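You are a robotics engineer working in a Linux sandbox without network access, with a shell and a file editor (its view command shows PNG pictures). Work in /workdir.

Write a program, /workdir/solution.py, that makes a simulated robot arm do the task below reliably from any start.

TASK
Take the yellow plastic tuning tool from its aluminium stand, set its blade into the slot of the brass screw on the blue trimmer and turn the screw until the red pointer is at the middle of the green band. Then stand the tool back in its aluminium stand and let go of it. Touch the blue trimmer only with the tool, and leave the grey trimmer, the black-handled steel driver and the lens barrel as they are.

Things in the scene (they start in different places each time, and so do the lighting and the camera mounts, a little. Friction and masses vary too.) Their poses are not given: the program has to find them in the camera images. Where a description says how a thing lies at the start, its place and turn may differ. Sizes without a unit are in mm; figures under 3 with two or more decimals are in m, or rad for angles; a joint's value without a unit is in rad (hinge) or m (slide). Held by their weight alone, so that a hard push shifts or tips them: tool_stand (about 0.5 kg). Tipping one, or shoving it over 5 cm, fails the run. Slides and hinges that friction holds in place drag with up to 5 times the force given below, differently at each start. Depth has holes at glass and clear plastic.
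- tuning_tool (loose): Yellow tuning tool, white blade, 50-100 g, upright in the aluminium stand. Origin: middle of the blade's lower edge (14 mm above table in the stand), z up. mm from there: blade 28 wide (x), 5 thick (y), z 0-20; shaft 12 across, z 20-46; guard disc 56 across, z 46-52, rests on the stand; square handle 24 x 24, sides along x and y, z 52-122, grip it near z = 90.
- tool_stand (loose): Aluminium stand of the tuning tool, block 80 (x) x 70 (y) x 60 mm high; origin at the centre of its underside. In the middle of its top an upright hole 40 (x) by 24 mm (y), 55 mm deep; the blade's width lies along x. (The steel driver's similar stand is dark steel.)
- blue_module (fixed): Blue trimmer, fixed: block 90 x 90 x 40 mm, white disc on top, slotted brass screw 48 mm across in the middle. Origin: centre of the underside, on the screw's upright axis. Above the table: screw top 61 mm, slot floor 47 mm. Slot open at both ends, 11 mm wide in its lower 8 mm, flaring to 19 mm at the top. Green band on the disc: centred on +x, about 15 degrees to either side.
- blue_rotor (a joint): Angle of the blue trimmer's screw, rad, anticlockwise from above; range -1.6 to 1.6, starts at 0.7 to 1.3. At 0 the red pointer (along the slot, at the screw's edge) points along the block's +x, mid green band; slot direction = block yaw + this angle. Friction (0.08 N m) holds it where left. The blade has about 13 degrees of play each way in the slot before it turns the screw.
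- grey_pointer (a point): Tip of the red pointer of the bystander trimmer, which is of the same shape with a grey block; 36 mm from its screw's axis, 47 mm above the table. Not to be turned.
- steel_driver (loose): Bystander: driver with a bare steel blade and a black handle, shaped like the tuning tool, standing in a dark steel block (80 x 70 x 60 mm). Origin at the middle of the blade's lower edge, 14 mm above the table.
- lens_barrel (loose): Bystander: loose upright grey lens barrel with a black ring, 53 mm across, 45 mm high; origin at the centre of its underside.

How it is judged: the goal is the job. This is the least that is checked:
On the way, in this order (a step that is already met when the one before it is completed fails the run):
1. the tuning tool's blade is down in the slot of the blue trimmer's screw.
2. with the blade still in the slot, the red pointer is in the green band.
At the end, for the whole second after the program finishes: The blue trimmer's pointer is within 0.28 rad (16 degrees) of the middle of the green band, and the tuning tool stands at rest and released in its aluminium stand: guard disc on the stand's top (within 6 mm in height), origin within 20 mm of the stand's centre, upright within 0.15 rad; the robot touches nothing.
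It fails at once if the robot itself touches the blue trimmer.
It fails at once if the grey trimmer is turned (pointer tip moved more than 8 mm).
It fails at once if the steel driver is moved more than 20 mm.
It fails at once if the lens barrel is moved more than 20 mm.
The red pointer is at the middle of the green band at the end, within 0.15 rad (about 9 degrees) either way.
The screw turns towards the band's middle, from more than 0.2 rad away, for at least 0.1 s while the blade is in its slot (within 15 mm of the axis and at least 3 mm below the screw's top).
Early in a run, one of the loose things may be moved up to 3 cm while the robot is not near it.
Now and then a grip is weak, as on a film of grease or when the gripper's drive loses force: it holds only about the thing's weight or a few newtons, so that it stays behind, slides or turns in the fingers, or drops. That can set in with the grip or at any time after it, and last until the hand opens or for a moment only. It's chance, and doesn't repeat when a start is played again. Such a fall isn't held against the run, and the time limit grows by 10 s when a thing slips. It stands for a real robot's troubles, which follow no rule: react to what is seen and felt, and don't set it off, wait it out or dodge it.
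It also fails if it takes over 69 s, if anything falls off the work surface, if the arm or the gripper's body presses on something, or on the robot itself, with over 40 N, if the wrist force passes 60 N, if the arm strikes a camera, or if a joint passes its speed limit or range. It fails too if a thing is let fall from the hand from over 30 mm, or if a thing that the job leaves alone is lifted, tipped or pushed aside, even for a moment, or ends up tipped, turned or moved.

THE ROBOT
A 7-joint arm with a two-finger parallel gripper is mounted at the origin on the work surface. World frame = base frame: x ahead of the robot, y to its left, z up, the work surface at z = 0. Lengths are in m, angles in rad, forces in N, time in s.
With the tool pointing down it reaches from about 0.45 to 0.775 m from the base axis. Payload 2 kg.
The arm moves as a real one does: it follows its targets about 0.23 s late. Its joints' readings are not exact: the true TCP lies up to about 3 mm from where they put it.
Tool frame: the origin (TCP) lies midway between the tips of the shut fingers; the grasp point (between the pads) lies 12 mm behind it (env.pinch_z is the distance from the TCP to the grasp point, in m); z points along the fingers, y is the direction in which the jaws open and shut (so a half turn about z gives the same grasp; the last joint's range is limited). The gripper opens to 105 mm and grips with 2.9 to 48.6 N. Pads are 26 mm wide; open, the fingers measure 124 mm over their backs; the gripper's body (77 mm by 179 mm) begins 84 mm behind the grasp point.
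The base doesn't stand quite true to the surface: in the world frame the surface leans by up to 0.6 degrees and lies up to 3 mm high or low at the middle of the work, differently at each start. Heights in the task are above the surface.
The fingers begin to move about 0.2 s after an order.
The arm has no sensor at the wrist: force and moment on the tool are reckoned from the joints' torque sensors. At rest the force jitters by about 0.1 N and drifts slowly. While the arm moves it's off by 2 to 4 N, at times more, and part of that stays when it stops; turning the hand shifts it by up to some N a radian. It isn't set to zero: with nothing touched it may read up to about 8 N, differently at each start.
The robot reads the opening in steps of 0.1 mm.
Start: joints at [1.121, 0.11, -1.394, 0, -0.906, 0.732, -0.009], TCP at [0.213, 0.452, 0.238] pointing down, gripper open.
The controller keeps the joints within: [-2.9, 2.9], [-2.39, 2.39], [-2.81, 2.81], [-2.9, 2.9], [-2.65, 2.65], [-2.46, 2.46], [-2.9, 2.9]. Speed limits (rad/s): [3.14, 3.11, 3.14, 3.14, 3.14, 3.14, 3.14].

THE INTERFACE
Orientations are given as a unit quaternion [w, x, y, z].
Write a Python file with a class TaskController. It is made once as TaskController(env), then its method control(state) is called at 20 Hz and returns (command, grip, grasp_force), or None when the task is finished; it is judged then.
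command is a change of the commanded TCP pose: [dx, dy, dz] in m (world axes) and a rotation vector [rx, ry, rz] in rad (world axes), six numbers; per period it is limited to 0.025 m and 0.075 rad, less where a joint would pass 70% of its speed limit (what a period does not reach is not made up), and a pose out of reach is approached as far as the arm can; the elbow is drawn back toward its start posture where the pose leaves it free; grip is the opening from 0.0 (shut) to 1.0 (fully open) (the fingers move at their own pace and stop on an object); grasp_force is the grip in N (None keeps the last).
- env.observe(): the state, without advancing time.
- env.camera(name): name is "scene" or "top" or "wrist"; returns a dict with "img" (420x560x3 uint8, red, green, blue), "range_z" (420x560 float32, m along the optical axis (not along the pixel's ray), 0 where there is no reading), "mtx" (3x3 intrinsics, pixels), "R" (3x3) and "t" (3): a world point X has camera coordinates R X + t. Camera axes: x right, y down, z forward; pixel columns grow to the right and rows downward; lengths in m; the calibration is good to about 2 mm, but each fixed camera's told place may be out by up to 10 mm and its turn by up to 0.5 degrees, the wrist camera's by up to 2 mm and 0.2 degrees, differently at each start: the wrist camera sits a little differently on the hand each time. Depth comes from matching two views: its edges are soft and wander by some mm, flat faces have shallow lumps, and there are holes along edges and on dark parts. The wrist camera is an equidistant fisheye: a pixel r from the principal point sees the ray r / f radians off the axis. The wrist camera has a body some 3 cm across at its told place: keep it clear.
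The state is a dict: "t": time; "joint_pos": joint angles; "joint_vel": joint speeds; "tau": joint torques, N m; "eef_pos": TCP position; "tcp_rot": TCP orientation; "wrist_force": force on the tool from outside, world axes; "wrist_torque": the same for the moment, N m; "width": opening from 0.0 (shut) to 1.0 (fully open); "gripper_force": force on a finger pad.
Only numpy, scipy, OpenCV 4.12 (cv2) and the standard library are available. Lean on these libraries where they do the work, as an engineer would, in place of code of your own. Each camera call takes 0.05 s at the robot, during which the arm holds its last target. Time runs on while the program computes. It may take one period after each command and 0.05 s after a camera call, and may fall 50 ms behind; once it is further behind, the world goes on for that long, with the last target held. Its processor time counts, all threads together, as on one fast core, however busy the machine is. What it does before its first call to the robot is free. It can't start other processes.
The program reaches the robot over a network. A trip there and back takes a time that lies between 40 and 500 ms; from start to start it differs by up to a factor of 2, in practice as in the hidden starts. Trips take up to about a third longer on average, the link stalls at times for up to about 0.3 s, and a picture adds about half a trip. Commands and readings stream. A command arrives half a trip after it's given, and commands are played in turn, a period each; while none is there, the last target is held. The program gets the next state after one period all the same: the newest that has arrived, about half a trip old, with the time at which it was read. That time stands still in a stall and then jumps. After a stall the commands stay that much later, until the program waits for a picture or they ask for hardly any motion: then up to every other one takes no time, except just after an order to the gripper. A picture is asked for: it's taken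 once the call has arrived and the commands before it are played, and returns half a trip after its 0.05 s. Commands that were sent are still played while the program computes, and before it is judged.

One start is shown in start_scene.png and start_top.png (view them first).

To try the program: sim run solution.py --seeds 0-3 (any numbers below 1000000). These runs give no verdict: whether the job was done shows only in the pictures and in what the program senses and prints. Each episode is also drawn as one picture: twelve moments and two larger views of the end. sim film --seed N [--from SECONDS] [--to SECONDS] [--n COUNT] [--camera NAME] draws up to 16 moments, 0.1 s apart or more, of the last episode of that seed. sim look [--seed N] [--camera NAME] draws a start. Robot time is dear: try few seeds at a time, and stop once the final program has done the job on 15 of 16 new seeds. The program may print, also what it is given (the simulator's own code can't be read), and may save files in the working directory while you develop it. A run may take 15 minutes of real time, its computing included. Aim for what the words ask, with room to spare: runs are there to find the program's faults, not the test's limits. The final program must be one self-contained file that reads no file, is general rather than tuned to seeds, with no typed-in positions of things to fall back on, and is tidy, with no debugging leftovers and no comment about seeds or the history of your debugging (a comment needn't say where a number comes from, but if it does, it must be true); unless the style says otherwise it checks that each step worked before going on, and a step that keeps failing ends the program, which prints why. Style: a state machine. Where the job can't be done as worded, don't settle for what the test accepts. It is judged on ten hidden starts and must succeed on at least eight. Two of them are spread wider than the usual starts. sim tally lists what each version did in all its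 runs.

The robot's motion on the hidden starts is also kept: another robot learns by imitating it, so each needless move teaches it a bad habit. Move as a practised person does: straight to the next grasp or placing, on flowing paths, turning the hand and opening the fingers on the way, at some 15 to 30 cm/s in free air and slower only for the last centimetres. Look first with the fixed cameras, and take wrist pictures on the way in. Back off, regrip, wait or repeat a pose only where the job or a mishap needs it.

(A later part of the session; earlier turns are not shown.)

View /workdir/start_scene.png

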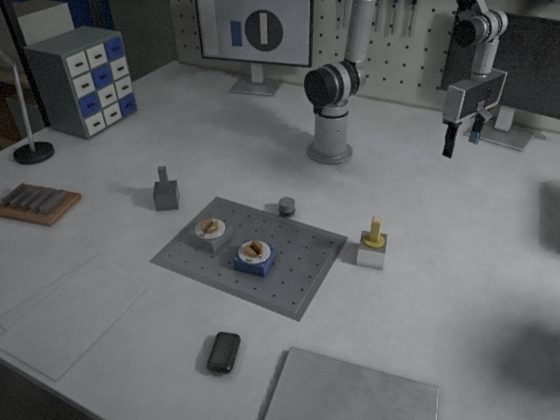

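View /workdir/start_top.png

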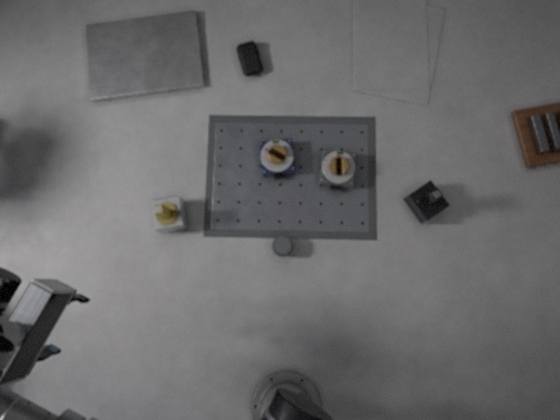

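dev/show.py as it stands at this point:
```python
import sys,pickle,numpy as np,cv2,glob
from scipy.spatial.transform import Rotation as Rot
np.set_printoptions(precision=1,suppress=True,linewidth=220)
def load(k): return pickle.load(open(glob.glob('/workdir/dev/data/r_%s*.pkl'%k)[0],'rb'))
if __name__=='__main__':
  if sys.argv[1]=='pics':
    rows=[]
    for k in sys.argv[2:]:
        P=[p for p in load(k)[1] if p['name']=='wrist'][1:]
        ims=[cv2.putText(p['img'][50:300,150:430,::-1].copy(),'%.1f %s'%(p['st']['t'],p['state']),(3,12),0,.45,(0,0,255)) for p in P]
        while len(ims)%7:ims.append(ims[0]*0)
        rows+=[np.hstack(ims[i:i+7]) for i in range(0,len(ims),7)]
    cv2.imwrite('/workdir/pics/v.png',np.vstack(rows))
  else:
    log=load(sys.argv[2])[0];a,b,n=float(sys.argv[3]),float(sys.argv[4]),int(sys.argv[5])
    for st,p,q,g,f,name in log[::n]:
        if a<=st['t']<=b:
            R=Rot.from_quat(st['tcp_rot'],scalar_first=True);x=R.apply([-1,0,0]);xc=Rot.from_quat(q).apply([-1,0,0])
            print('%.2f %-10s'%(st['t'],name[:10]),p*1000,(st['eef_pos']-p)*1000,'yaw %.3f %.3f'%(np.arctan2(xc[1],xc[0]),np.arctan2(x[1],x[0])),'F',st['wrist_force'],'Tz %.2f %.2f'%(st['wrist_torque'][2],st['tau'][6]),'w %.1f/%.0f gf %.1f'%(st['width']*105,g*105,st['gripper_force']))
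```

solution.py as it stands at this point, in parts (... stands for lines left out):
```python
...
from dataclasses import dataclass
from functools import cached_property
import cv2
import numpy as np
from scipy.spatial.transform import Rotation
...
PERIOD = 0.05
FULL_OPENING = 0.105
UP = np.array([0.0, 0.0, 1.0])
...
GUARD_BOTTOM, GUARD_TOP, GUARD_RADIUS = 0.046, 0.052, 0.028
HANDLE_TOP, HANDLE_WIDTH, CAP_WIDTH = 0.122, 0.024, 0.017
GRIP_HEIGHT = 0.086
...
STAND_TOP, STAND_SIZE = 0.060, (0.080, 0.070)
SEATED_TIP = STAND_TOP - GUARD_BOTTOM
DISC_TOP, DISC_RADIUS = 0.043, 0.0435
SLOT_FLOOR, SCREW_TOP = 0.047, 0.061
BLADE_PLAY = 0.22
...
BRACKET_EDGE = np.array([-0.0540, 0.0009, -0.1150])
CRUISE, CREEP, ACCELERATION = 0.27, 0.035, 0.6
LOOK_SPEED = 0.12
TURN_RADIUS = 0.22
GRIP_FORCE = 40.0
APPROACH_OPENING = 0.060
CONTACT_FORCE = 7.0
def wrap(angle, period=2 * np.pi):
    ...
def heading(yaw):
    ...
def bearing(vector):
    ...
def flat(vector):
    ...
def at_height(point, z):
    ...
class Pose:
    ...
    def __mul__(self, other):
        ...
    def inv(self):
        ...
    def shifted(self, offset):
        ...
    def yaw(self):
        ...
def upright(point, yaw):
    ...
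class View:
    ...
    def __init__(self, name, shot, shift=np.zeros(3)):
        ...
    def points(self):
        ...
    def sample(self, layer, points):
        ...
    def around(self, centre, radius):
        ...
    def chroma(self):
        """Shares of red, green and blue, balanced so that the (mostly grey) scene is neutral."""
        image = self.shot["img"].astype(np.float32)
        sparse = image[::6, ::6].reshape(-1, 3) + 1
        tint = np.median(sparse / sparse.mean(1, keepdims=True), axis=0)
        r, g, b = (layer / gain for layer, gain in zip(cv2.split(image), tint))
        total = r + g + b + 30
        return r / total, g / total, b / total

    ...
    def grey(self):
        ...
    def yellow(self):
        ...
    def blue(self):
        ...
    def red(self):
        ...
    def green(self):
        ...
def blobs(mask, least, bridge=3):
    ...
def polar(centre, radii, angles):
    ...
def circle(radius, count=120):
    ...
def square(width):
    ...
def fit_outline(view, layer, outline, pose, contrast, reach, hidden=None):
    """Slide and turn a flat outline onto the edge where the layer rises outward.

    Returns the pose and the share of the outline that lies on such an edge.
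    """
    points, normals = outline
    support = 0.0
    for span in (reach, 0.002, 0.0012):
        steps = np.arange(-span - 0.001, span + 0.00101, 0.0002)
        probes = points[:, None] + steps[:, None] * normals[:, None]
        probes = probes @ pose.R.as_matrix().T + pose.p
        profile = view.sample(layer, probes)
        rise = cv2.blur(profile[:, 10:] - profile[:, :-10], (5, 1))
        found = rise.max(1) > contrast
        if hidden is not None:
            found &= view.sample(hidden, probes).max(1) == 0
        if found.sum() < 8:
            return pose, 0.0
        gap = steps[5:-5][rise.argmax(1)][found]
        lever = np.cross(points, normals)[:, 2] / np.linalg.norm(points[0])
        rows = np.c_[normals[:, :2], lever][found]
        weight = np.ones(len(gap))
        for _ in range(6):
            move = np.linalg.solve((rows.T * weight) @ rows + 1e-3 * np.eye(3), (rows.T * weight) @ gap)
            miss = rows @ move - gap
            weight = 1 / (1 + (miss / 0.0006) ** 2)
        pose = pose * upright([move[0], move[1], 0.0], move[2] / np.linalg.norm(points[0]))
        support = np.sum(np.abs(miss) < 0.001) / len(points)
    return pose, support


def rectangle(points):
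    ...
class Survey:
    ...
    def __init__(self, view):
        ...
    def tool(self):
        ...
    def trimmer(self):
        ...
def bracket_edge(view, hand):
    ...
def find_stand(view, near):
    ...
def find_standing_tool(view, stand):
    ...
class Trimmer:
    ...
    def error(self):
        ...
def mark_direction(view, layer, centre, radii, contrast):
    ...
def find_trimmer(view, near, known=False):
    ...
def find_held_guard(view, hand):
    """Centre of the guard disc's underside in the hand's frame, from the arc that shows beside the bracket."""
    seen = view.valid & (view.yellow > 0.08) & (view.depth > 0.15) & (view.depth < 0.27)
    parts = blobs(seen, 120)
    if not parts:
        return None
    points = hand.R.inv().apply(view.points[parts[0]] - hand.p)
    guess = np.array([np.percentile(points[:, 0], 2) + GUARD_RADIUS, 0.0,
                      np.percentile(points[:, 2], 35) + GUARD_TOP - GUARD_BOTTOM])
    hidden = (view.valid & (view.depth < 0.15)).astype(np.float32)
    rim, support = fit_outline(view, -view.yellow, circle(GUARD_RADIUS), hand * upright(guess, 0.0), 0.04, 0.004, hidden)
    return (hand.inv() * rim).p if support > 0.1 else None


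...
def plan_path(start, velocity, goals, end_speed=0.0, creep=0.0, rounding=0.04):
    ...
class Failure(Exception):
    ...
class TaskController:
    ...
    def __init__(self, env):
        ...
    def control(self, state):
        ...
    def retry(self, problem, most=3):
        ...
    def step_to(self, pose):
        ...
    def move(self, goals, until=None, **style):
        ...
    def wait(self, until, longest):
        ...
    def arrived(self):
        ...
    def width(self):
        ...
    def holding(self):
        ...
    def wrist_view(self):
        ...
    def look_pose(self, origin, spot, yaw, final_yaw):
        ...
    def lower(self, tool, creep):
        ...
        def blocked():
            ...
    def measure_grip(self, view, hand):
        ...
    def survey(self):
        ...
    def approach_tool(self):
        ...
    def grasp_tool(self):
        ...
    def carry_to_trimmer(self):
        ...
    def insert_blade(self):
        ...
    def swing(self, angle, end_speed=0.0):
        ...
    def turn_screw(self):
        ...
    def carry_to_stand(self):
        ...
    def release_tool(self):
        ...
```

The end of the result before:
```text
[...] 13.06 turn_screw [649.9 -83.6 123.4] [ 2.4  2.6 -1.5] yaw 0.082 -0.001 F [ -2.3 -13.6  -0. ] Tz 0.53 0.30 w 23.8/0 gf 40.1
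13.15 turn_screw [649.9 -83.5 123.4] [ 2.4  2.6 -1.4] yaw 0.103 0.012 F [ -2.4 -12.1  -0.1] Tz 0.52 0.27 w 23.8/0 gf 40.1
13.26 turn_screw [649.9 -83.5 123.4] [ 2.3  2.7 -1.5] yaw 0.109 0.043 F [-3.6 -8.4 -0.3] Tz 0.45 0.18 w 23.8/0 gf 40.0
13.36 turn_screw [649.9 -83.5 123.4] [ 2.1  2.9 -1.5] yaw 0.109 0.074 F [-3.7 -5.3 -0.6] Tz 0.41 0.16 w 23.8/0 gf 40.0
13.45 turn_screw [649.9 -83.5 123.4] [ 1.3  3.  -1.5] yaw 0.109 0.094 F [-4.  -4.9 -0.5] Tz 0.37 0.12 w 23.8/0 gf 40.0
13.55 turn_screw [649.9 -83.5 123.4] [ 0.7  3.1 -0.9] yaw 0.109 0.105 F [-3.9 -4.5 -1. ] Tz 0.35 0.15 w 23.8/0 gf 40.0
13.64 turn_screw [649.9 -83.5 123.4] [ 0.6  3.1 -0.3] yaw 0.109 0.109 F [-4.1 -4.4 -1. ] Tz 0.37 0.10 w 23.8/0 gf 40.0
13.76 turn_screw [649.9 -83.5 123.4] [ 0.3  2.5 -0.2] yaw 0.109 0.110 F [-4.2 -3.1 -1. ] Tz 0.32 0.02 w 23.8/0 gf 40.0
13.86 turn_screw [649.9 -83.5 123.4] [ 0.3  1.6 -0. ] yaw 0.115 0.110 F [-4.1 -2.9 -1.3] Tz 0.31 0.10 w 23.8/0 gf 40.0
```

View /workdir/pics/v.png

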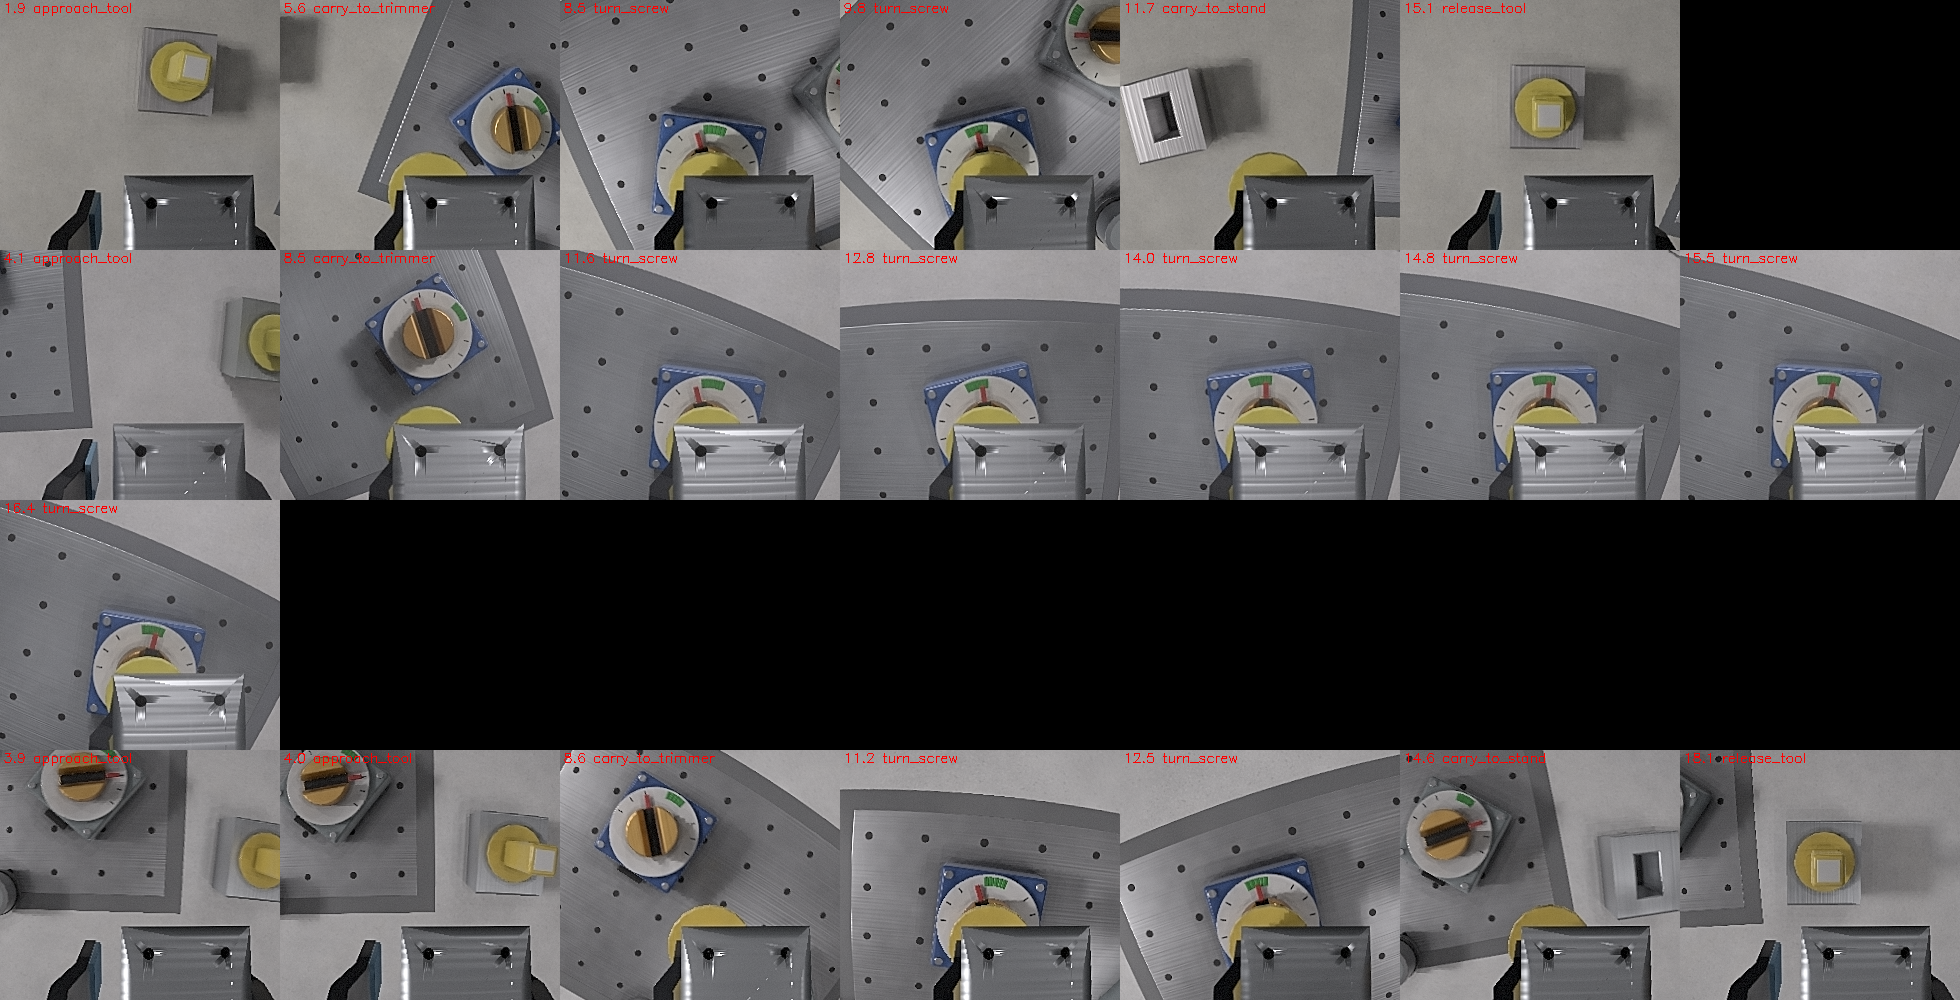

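```bash
cd /workdir; cat > dev/a3.py <<'E'
import sys;sys.path.insert(0,'/workdir')
from show import *
from solution import *
np.set_printoptions(precision=1,suppress=True,linewidth=220)
def views(k):
    log,pics,err=load(k);W=[p for p in pics if p['name']=='wrist'];st=log[0][0]
    cam=lambda s:Pose(-s['R'].T@s['t'],Rotation.from_matrix(s['R'].T))
    mount=Pose(st['eef_pos'],Rotation.from_quat(st['tcp_rot'],scalar_first=True)).inv()*cam(W[0])
    for s in W:
        h=cam(s)*mount.inv();yield s,View('wrist',s,h.R.apply(err)),h
if __name__=='__main__':
  ims=[]
  for k in sys.argv[1:]:
    print(k,load(k)[2]*1000)
    for s,v,h in views(k):
        g=find_held_guard(v,h)
        print(s['state'],h.p*1000,np.degrees(h.R.apply([0,0,1.])[:2]),None if g is None else g*1000)
        if s['state']=='carry_to_trimmer':
            gr=np.arange(-.05,.05,.0002);X,Y=np.meshgrid(gr,gr,indexing='ij');P=np.dstack([X,-Y,X*0+g[2]])@h.R.as_matrix().T+h.p
            im=v.sample(s['img'],P)[...,::-1].copy();cv2.circle(im,(int(250-g[1]/.0002),int(250+g[0]/.0002)),140,(0,0,255));ims.append(im)
        if s['state']=='approach_tool' and s['i']>0:
            sv=Survey(View('top',load(k)[1][1])).tool();st=find_stand(v,sv.p);t=find_standing_tool(v,st)
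            c=(t or st).p;gr=np.arange(-.025,.025,.0001);X,Y=np.meshgrid(gr,gr,indexing='ij');P=np.dstack([c[0]-X,c[1]-Y,X*0+st.p[2]+.136])
            im=v.sample(s['img'],P)[...,::-1].copy();cv2.circle(im,(250,250),85,(0,0,255));ims.append(im)
            gd,sup=fit_outline(v,-v.yellow,circle(.028),upright(at_height(c,st.p[2]+.064),0),.04,.004);print('   cap',t and t.p*1000,'guard',gd.p*1000,sup,'stand',st.p*1000)
  while len(ims)%4:ims.append(ims[0]*0)
  cv2.imwrite('pics/v.png',np.vstack([np.hstack(ims[i:i+4]) for i in range(0,len(ims),4)]))
E
python3 dev/a3.py 215123509 215124810 215128366
```

View /workdir/pics/v.png

```text
215123509 [-0.1  0.8  1.1]
survey [213.2 452.  237.9] [-0.  -0.1] None
approach_tool [441.7 415.5 191.3] [0.2 0.2] None
   cap [531.3 416.5  19.3] guard [531.8 414.9  69.1] 0.7083333333333334 stand [530.6 417.8   5.1]
carry_to_trimmer [494.6 174.7 184.2] [0.1 0. ] [ 0.3 -0.  29.8]
turn_screw [557.7 103.8 131.5] [ 0.3 -0.1] [ 0.2  0.6 29.8]
turn_screw [557.5 103.5 131.4] [ 0.3 -0.1] [ 0.3  0.8 29.8]
carry_to_stand [495.6 315.7 185. ] [0.1 0. ] [ 0.1  0.5 29.7]
release_tool [482.9 402.6 191.1] [0.1 0.1] None
215124810 [ 0.  -1.2  0.3]
survey [213.2 452.  237.9] [-0.  -0.1] None
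approach_tool [ 450.  -290.1  187.1] [ 0. -0.] None
   cap [ 512.5 -422.7   12.8] guard [ 512.6 -420.    62.2] 0.4583333333333333 stand [ 511.7 -420.8   -1.8]
carry_to_trimmer [ 616.3 -149.4  178.2] [0.1 0. ] [ 4.   1.5 29.7]
turn_screw [651.5 -80.8 122. ] [ 0.5 -0. ] [-12.4   1.4  70.2]
turn_screw [652.4 -81.  121.9] [ 0.5 -0. ] [ 1.4  0.3 29.8]
turn_screw [650.2 -82.2 123.5] [0.1 0.1] None
turn_screw [650.  -82.8 123.6] [0.1 0.1] [14.5 -1.6 72.6]
turn_screw [649.9 -82.8 123.6] [0.  0.1] None
turn_screw [649.8 -82.8 123.6] [0.  0.1] [-15.3  -0.7  72.8]
215128366 [-0.7  0.4 -0.4]
survey [213.2 452.  237.9] [-0.  -0.1] None
approach_tool [ 435.5 -188.1  186.9] [ 0. -0.] None
   cap None guard [ 490.8 -303.6   59.5] 0.55 stand [ 489.4 -303.7   -4.5]
approach_tool [ 434.7 -218.3  184.7] [ 0. -0.] None
   cap [ 490.2 -304.7   10. ] guard [ 490.  -306.3   59.3] 0.6 stand [ 488.8 -303.4   -4.7]
carry_to_trimmer [606.7  -7.5 174.5] [0.1 0.1] [ 2.5  0.  29.7]
turn_screw [648.9  74.2 124.9] [ 0.4 -0.1] [ 1.8 -0.3 29.6]
turn_screw [649.   73.3 124.8] [ 0.4 -0.2] [ 1.7 -0.  29.5]
carry_to_stand [ 471.3 -200.7  173.8] [ 0.1 -0.1] [ 1.7 -0.  29.6]
release_tool [ 442.8 -302.4  181.8] [ 0.1 -0. ] None
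```

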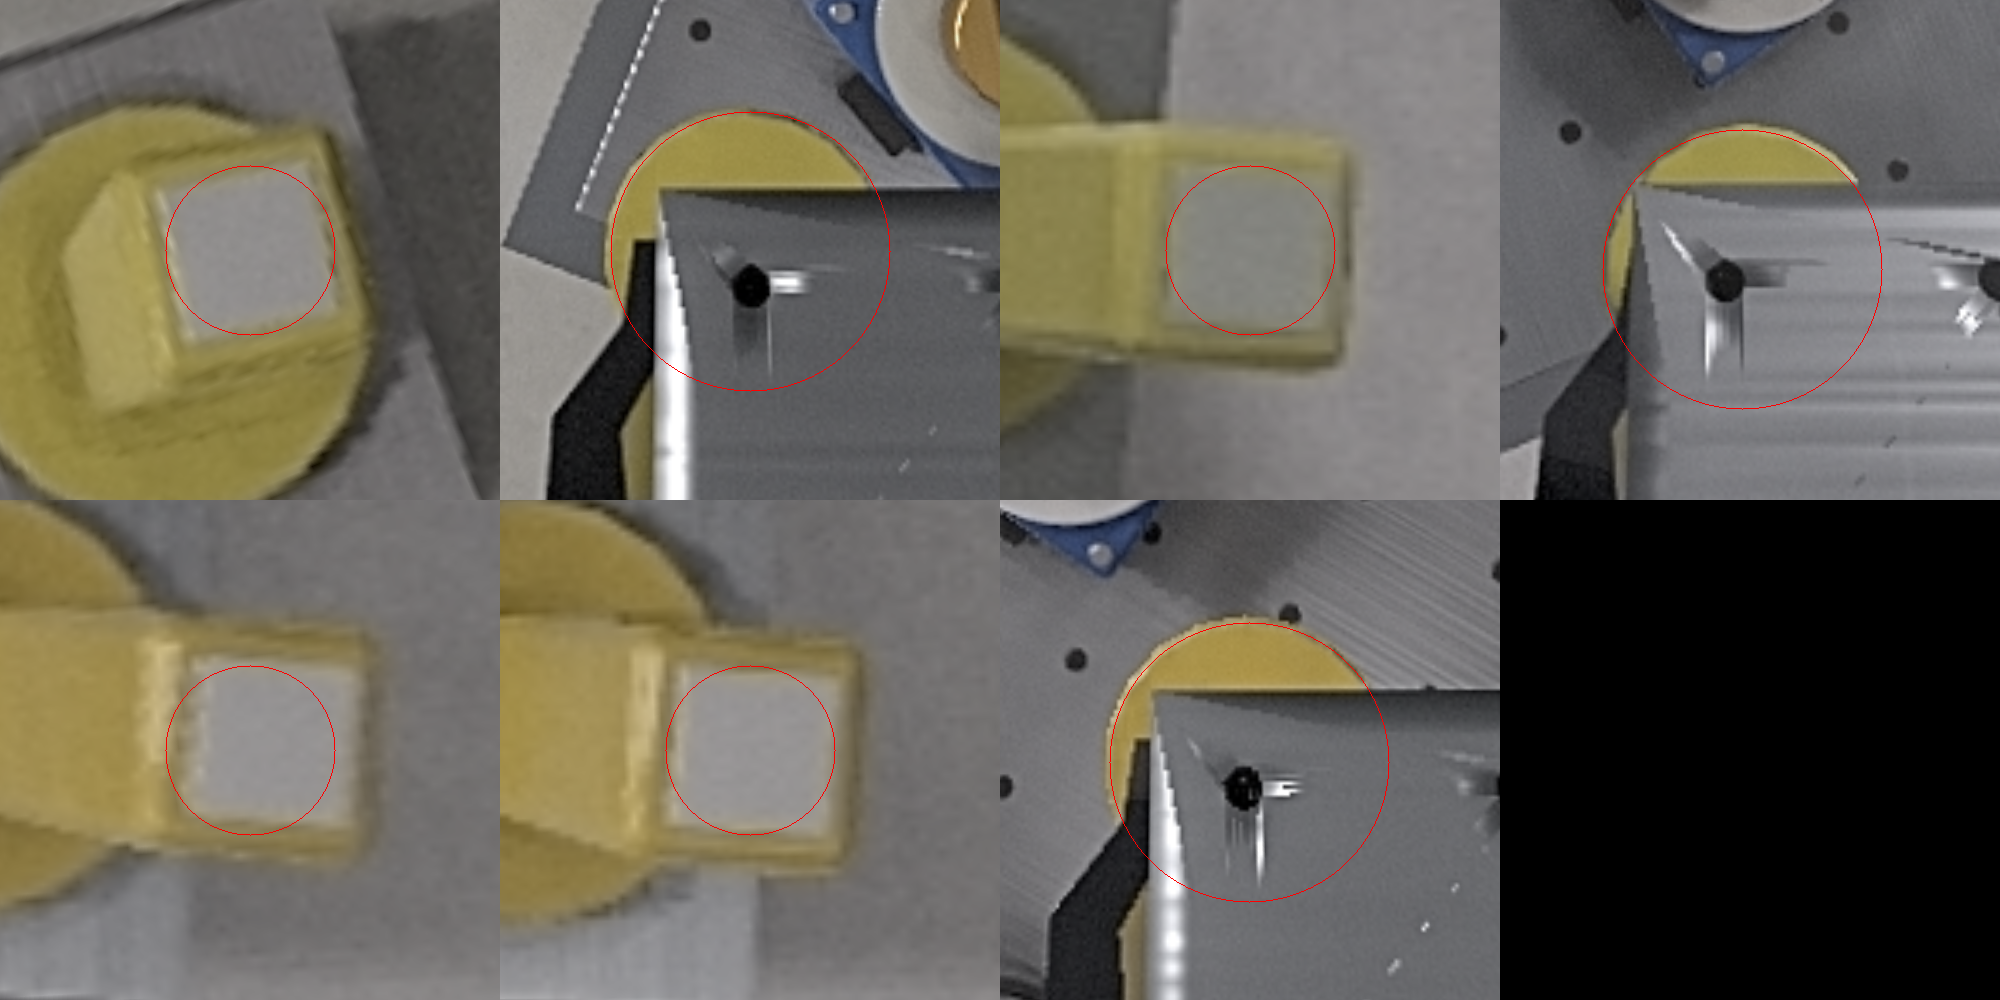

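```bash
cd /workdir; python3 - <<'E'
s=open('solution.py').read()
def rep(a,b):
    global s
    assert a in s,a
    s=s.replace(a,b)
rep('''        """Shares of red, green and blue, balanced so that the (mostly grey) scene is neutral."""
        image = self.shot["img"].astype(np.float32)
        sparse = image[::6, ::6].reshape(-1, 3) + 1
        tint = np.median(sparse / sparse.mean(1, keepdims=True), axis=0)
        r, g, b = (layer / gain for layer, gain in zip(cv2.split(image), tint))
        total = r + g + b + 30
        return r / total, g / total, b / total
''','''        """Red, green and blue, scaled so that the (mostly grey) scene has about a third of each."""
        image = self.shot["img"].astype(np.float32)
        sparse = image[::6, ::6].reshape(-1, 3) + 1
        tint = np.median(sparse / sparse.mean(1, keepdims=True), axis=0)
        exposure = 3 * cv2.blur(self.grey, (41, 41)) + 30
        return [layer / (gain * exposure) for layer, gain in zip(cv2.split(image), tint)]
''')
rep('''    for span in (reach, 0.002, 0.0012):
        steps = np.arange(-span - 0.001, span + 0.00101, 0.0002)''','''    for span in (reach, 0.002, 0.002):
        steps = np.arange(-span - 0.002, span + 0.00201, 0.0002)''')
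rep('''        rise = cv2.blur(profile[:, 10:] - profile[:, :-10], (5, 1))
''','''        level = cv2.blur(profile, (9, 1))[:, 4:-4]
        rise = level[:, 12:] - level[:, :-12]
''')
rep("steps[5:-5]","steps[10:-10]")
rep("(view.depth > 0.15) & (view.depth < 0.27)","(view.depth > 0.15) & (view.depth < 0.245)")
open('solution.py','w').write(s)
E
python3 dev/a3.py 215123509 215124810 215128366; python3 dev/off.py | grep -v '^\[np\|^\[ *-\?0\.[0-9][0-9] \|^ '
```

View /workdir/pics/v.png

```text
215123509 [-0.1  0.8  1.1]
survey [213.2 452.  237.9] [-0.  -0.1] None
approach_tool [441.7 415.5 191.3] [0.2 0.2] None
   cap [531.2 416.9  19.3] guard [531.4 416.3  69.1] 0.925 stand [530.6 417.8   5.1]
carry_to_trimmer [494.6 174.7 184.2] [0.1 0. ] [ 0.5  1.1 29.9]
turn_screw [557.7 103.8 131.5] [ 0.3 -0.1] [ 0.4  0.6 29.8]
turn_screw [557.5 103.5 131.4] [ 0.3 -0.1] [ 0.5  0.6 29.8]
carry_to_stand [495.6 315.7 185. ] [0.1 0. ] [ 0.7  0.9 29.7]
release_tool [482.9 402.6 191.1] [0.1 0.1] None
215124810 [ 0.  -1.2  0.3]
survey [213.2 452.  237.9] [-0.  -0.1] None
approach_tool [ 450.  -290.1  187.1] [ 0. -0.] None
   cap [ 512.6 -422.3   12.8] guard [ 511.6 -422.3   62.2] 0.7833333333333333 stand [ 511.7 -420.8   -1.8]
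carry_to_trimmer [ 616.3 -149.4  178.2] [0.1 0. ] [ 3.2  0.4 29.7]
turn_screw [651.5 -80.8 122. ] [ 0.5 -0. ] [ 3.2  0.6 29.9]
turn_screw [652.4 -81.  121.9] [ 0.5 -0. ] [ 3.1  0.5 29.7]
turn_screw [650.2 -82.2 123.5] [0.1 0.1] [ 3.2  0.8 29.8]
turn_screw [650.  -82.8 123.6] [0.1 0.1] [ 3.2  0.8 29.8]
turn_screw [649.9 -82.8 123.6] [0.  0.1] [ 3.2  0.7 29.8]
turn_screw [649.8 -82.8 123.6] [0.  0.1] [ 3.2  0.7 29.7]
215128366 [-0.7  0.4 -0.4]
survey [213.2 452.  237.9] [-0.  -0.1] None
approach_tool [ 435.5 -188.1  186.9] [ 0. -0.] None
   cap [ 490.4 -305.8    9.9] guard [ 490.2 -305.2   59.5] 0.8083333333333333 stand [ 489.4 -303.7   -4.5]
approach_tool [ 434.7 -218.3  184.7] [ 0. -0.] None
   cap [ 490.2 -304.3   10. ] guard [ 489.9 -304.6   59.3] 0.8166666666666667 stand [ 488.8 -303.4   -4.7]
carry_to_trimmer [606.7  -7.5 174.5] [0.1 0.1] [ 1.9  0.9 29.8]
turn_screw [648.9  74.2 124.9] [ 0.4 -0.1] [ 1.9  0.5 29.6]
turn_screw [649.   73.3 124.8] [ 0.4 -0.2] [ 1.8  0.3 29.5]
carry_to_stand [ 471.3 -200.7  173.8] [ 0.1 -0.1] [ 2.   0.7 29.7]
release_tool [ 442.8 -302.4  181.8] [ 0.1 -0. ] None
[-0.0532  0.0005 -0.1146]
top (array([ 0.4923, -0.2912,  0.    ]), 0.015515479763152705) (array([0.6562, 0.076 , 0.    ]), 0.6981317007977318) 0.02945399284362793
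scene (array([ 0.4921, -0.2866,  0.    ]), -0.051901547536227) (array([0.6447, 0.0844, 0.    ]), 0.6981317007977318) 0.031148433685302734
[-0.054   0.0021 -0.1153]
top (array([ 0.4994, -0.3961,  0.    ]), -0.09246495304755165) (array([ 0.6432, -0.0674,  0.    ]), 1.48352986419518) 0.01871776580810547
scene (array([ 0.5249, -0.4114,  0.    ]), -0.2067350701523445) (array([ 0.6567, -0.0778,  0.    ]), 1.5707963267948963) 0.016807079315185547
[-0.0549  0.0007 -0.1159]
top (array([0.4915, 0.2289, 0.    ]), 0.036841966621885325) (array([ 0.5993, -0.1763,  0.    ]), 1.3962634015954636) 0.019798755645751953
scene (array([0.5131, 0.2497, 0.    ]), 0.04536099034656082) (array([ 0.6051, -0.1679,  0.    ]), 1.3962634015954636) 0.01764822006225586
[-0.0539  0.0001 -0.1161]
top (array([0.53 , 0.403, 0.   ]), 0.3655650654582882) (array([0.5626, 0.1047, 0.    ]), 0.6108652381980153) 0.018439292907714844
scene None (array([0.5518, 0.11  , 0.    ]), 0.5235987755982988) 0.015514612197875977
[ 0.4994 -0.3961  0.    ] -0.09246495304755165 [ 0.6432 -0.0674  0.    ] 1.48352986419518
tool_moving (array([ 0.5121, -0.4188, -0.0016]), -0.11830134404684589) (array([ 0.5123, -0.4207,  0.013 ]), -0.06788869869117022) 0.013784170150756836
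tool_rest (array([ 0.5122, -0.4188, -0.0016]), -0.11291430179383344) (array([ 0.5123, -0.4208,  0.0128]), -0.08636095866719928) 0.013106822967529297
tool_near (array([ 0.5122, -0.4193, -0.0015]), -0.10888001221652745) (array([ 0.5126, -0.421 ,  0.0131]), -0.05918128426754589) 0.0128631591796875
trim_moving Trimmer(base=array([ 0.6463, -0.082 , -0.001 ]), band=np.float64(0.23225439391840164), pointer=np.float64(1.5164290247074543)) 0.013979434967041016
trim_rest Trimmer(base=array([ 0.6463, -0.0821, -0.0011]), band=np.float64(0.22842123967640005), pointer=np.float64(1.508389640889101)) 0.013467788696289062
trim_near Trimmer(base=array([ 0.6474, -0.0815, -0.0011]), band=np.float64(0.21079898519664564), pointer=np.float64(1.510640773638789)) 0.008011102676391602
trim_near0 Trimmer(base=array([ 0.649 , -0.0806, -0.0011]), band=np.float64(0.22955264465324454), pointer=np.float64(1.5153352777915838)) 0.007765293121337891
tool_moving (array([0.5301, 0.4168, 0.0062]), 0.29614121624037115) (array([0.5314, 0.4155, 0.0205]), 0.2100590396695168) 0.013591527938842773
tool_rest (array([0.5304, 0.4163, 0.0062]), 0.2830621991003965) (array([0.5314, 0.4155, 0.0204]), 0.21158807798128804) 0.013456583023071289
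tool_near (array([0.5304, 0.4165, 0.0061]), 0.29455790039329166) (array([0.5317, 0.4153, 0.0202]), 0.20996258994538552) 0.013481855392456055
trim_moving Trimmer(base=array([0.554 , 0.1023, 0.006 ]), band=np.float64(-0.460464265198798), pointer=np.float64(0.6247905971495524)) 0.014545917510986328
trim_rest Trimmer(base=array([0.5542, 0.1025, 0.006 ]), band=np.float64(-0.46926281475115417), pointer=np.float64(0.6213816864018558)) 0.014802217483520508
[ 0.    0.    0.01  0.02  0.03  0.05  0.06  0.08  0.1   0.11  0.13  0.14  0.14  0.15  0.15  0.15  0.15  0.14  0.13  0.11  0.1   0.08  0.06  0.05  0.03  0.02  0.01  0.01  0.   -0.   -0.   -0.   -0.
trim_near Trimmer(base=array([0.5553, 0.1024, 0.006 ]), band=np.float64(-0.4578133051501023), pointer=np.float64(0.6320798750485048)) 0.008547544479370117
trim_near0 Trimmer(base=array([0.5547, 0.1032, 0.006 ]), band=np.float64(-0.4587799571358353), pointer=np.float64(0.598650056486338)) 0.007893562316894531
[ 0.4923 -0.2912  0.    ] 0.015515479763152705 [0.6562 0.076  0.    ] 0.6981317007977318
tool_moving (array([ 0.4873, -0.3034, -0.0052]), -0.03572124601734217) (array([ 0.4892, -0.3045,  0.0095]), -0.07286718019898952) 0.014172077178955078
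tool_rest (array([ 0.4871, -0.303 , -0.0052]), -0.045397176047872634) (array([ 0.4889, -0.3042,  0.0094]), -0.06438321952251436) 0.013804912567138672
tool_near (array([ 0.4881, -0.3037, -0.0052]), -0.05196386550573528) (array([ 0.4893, -0.3043,  0.0097]), -0.0729684525319304) 0.01355433464050293
trim_moving Trimmer(base=array([ 0.6458,  0.0718, -0.0011]), band=np.float64(-0.04014821626944354), pointer=np.float64(0.7278181213923487)) 0.014170646667480469
trim_rest Trimmer(base=array([ 0.6458,  0.0715, -0.001 ]), band=np.float64(-0.04033962809301306), pointer=np.float64(0.7262021096214979)) 0.013948440551757812
trim_near Trimmer(base=array([ 0.6465,  0.0719, -0.001 ]), band=np.float64(-0.06165033898759731), pointer=np.float64(0.7178863285530603)) 0.008691072463989258
trim_near0 Trimmer(base=array([ 0.646 ,  0.0727, -0.001 ]), band=np.float64(-0.04211636312707512), pointer=np.float64(0.7237921628351933)) 0.008098125457763672
```

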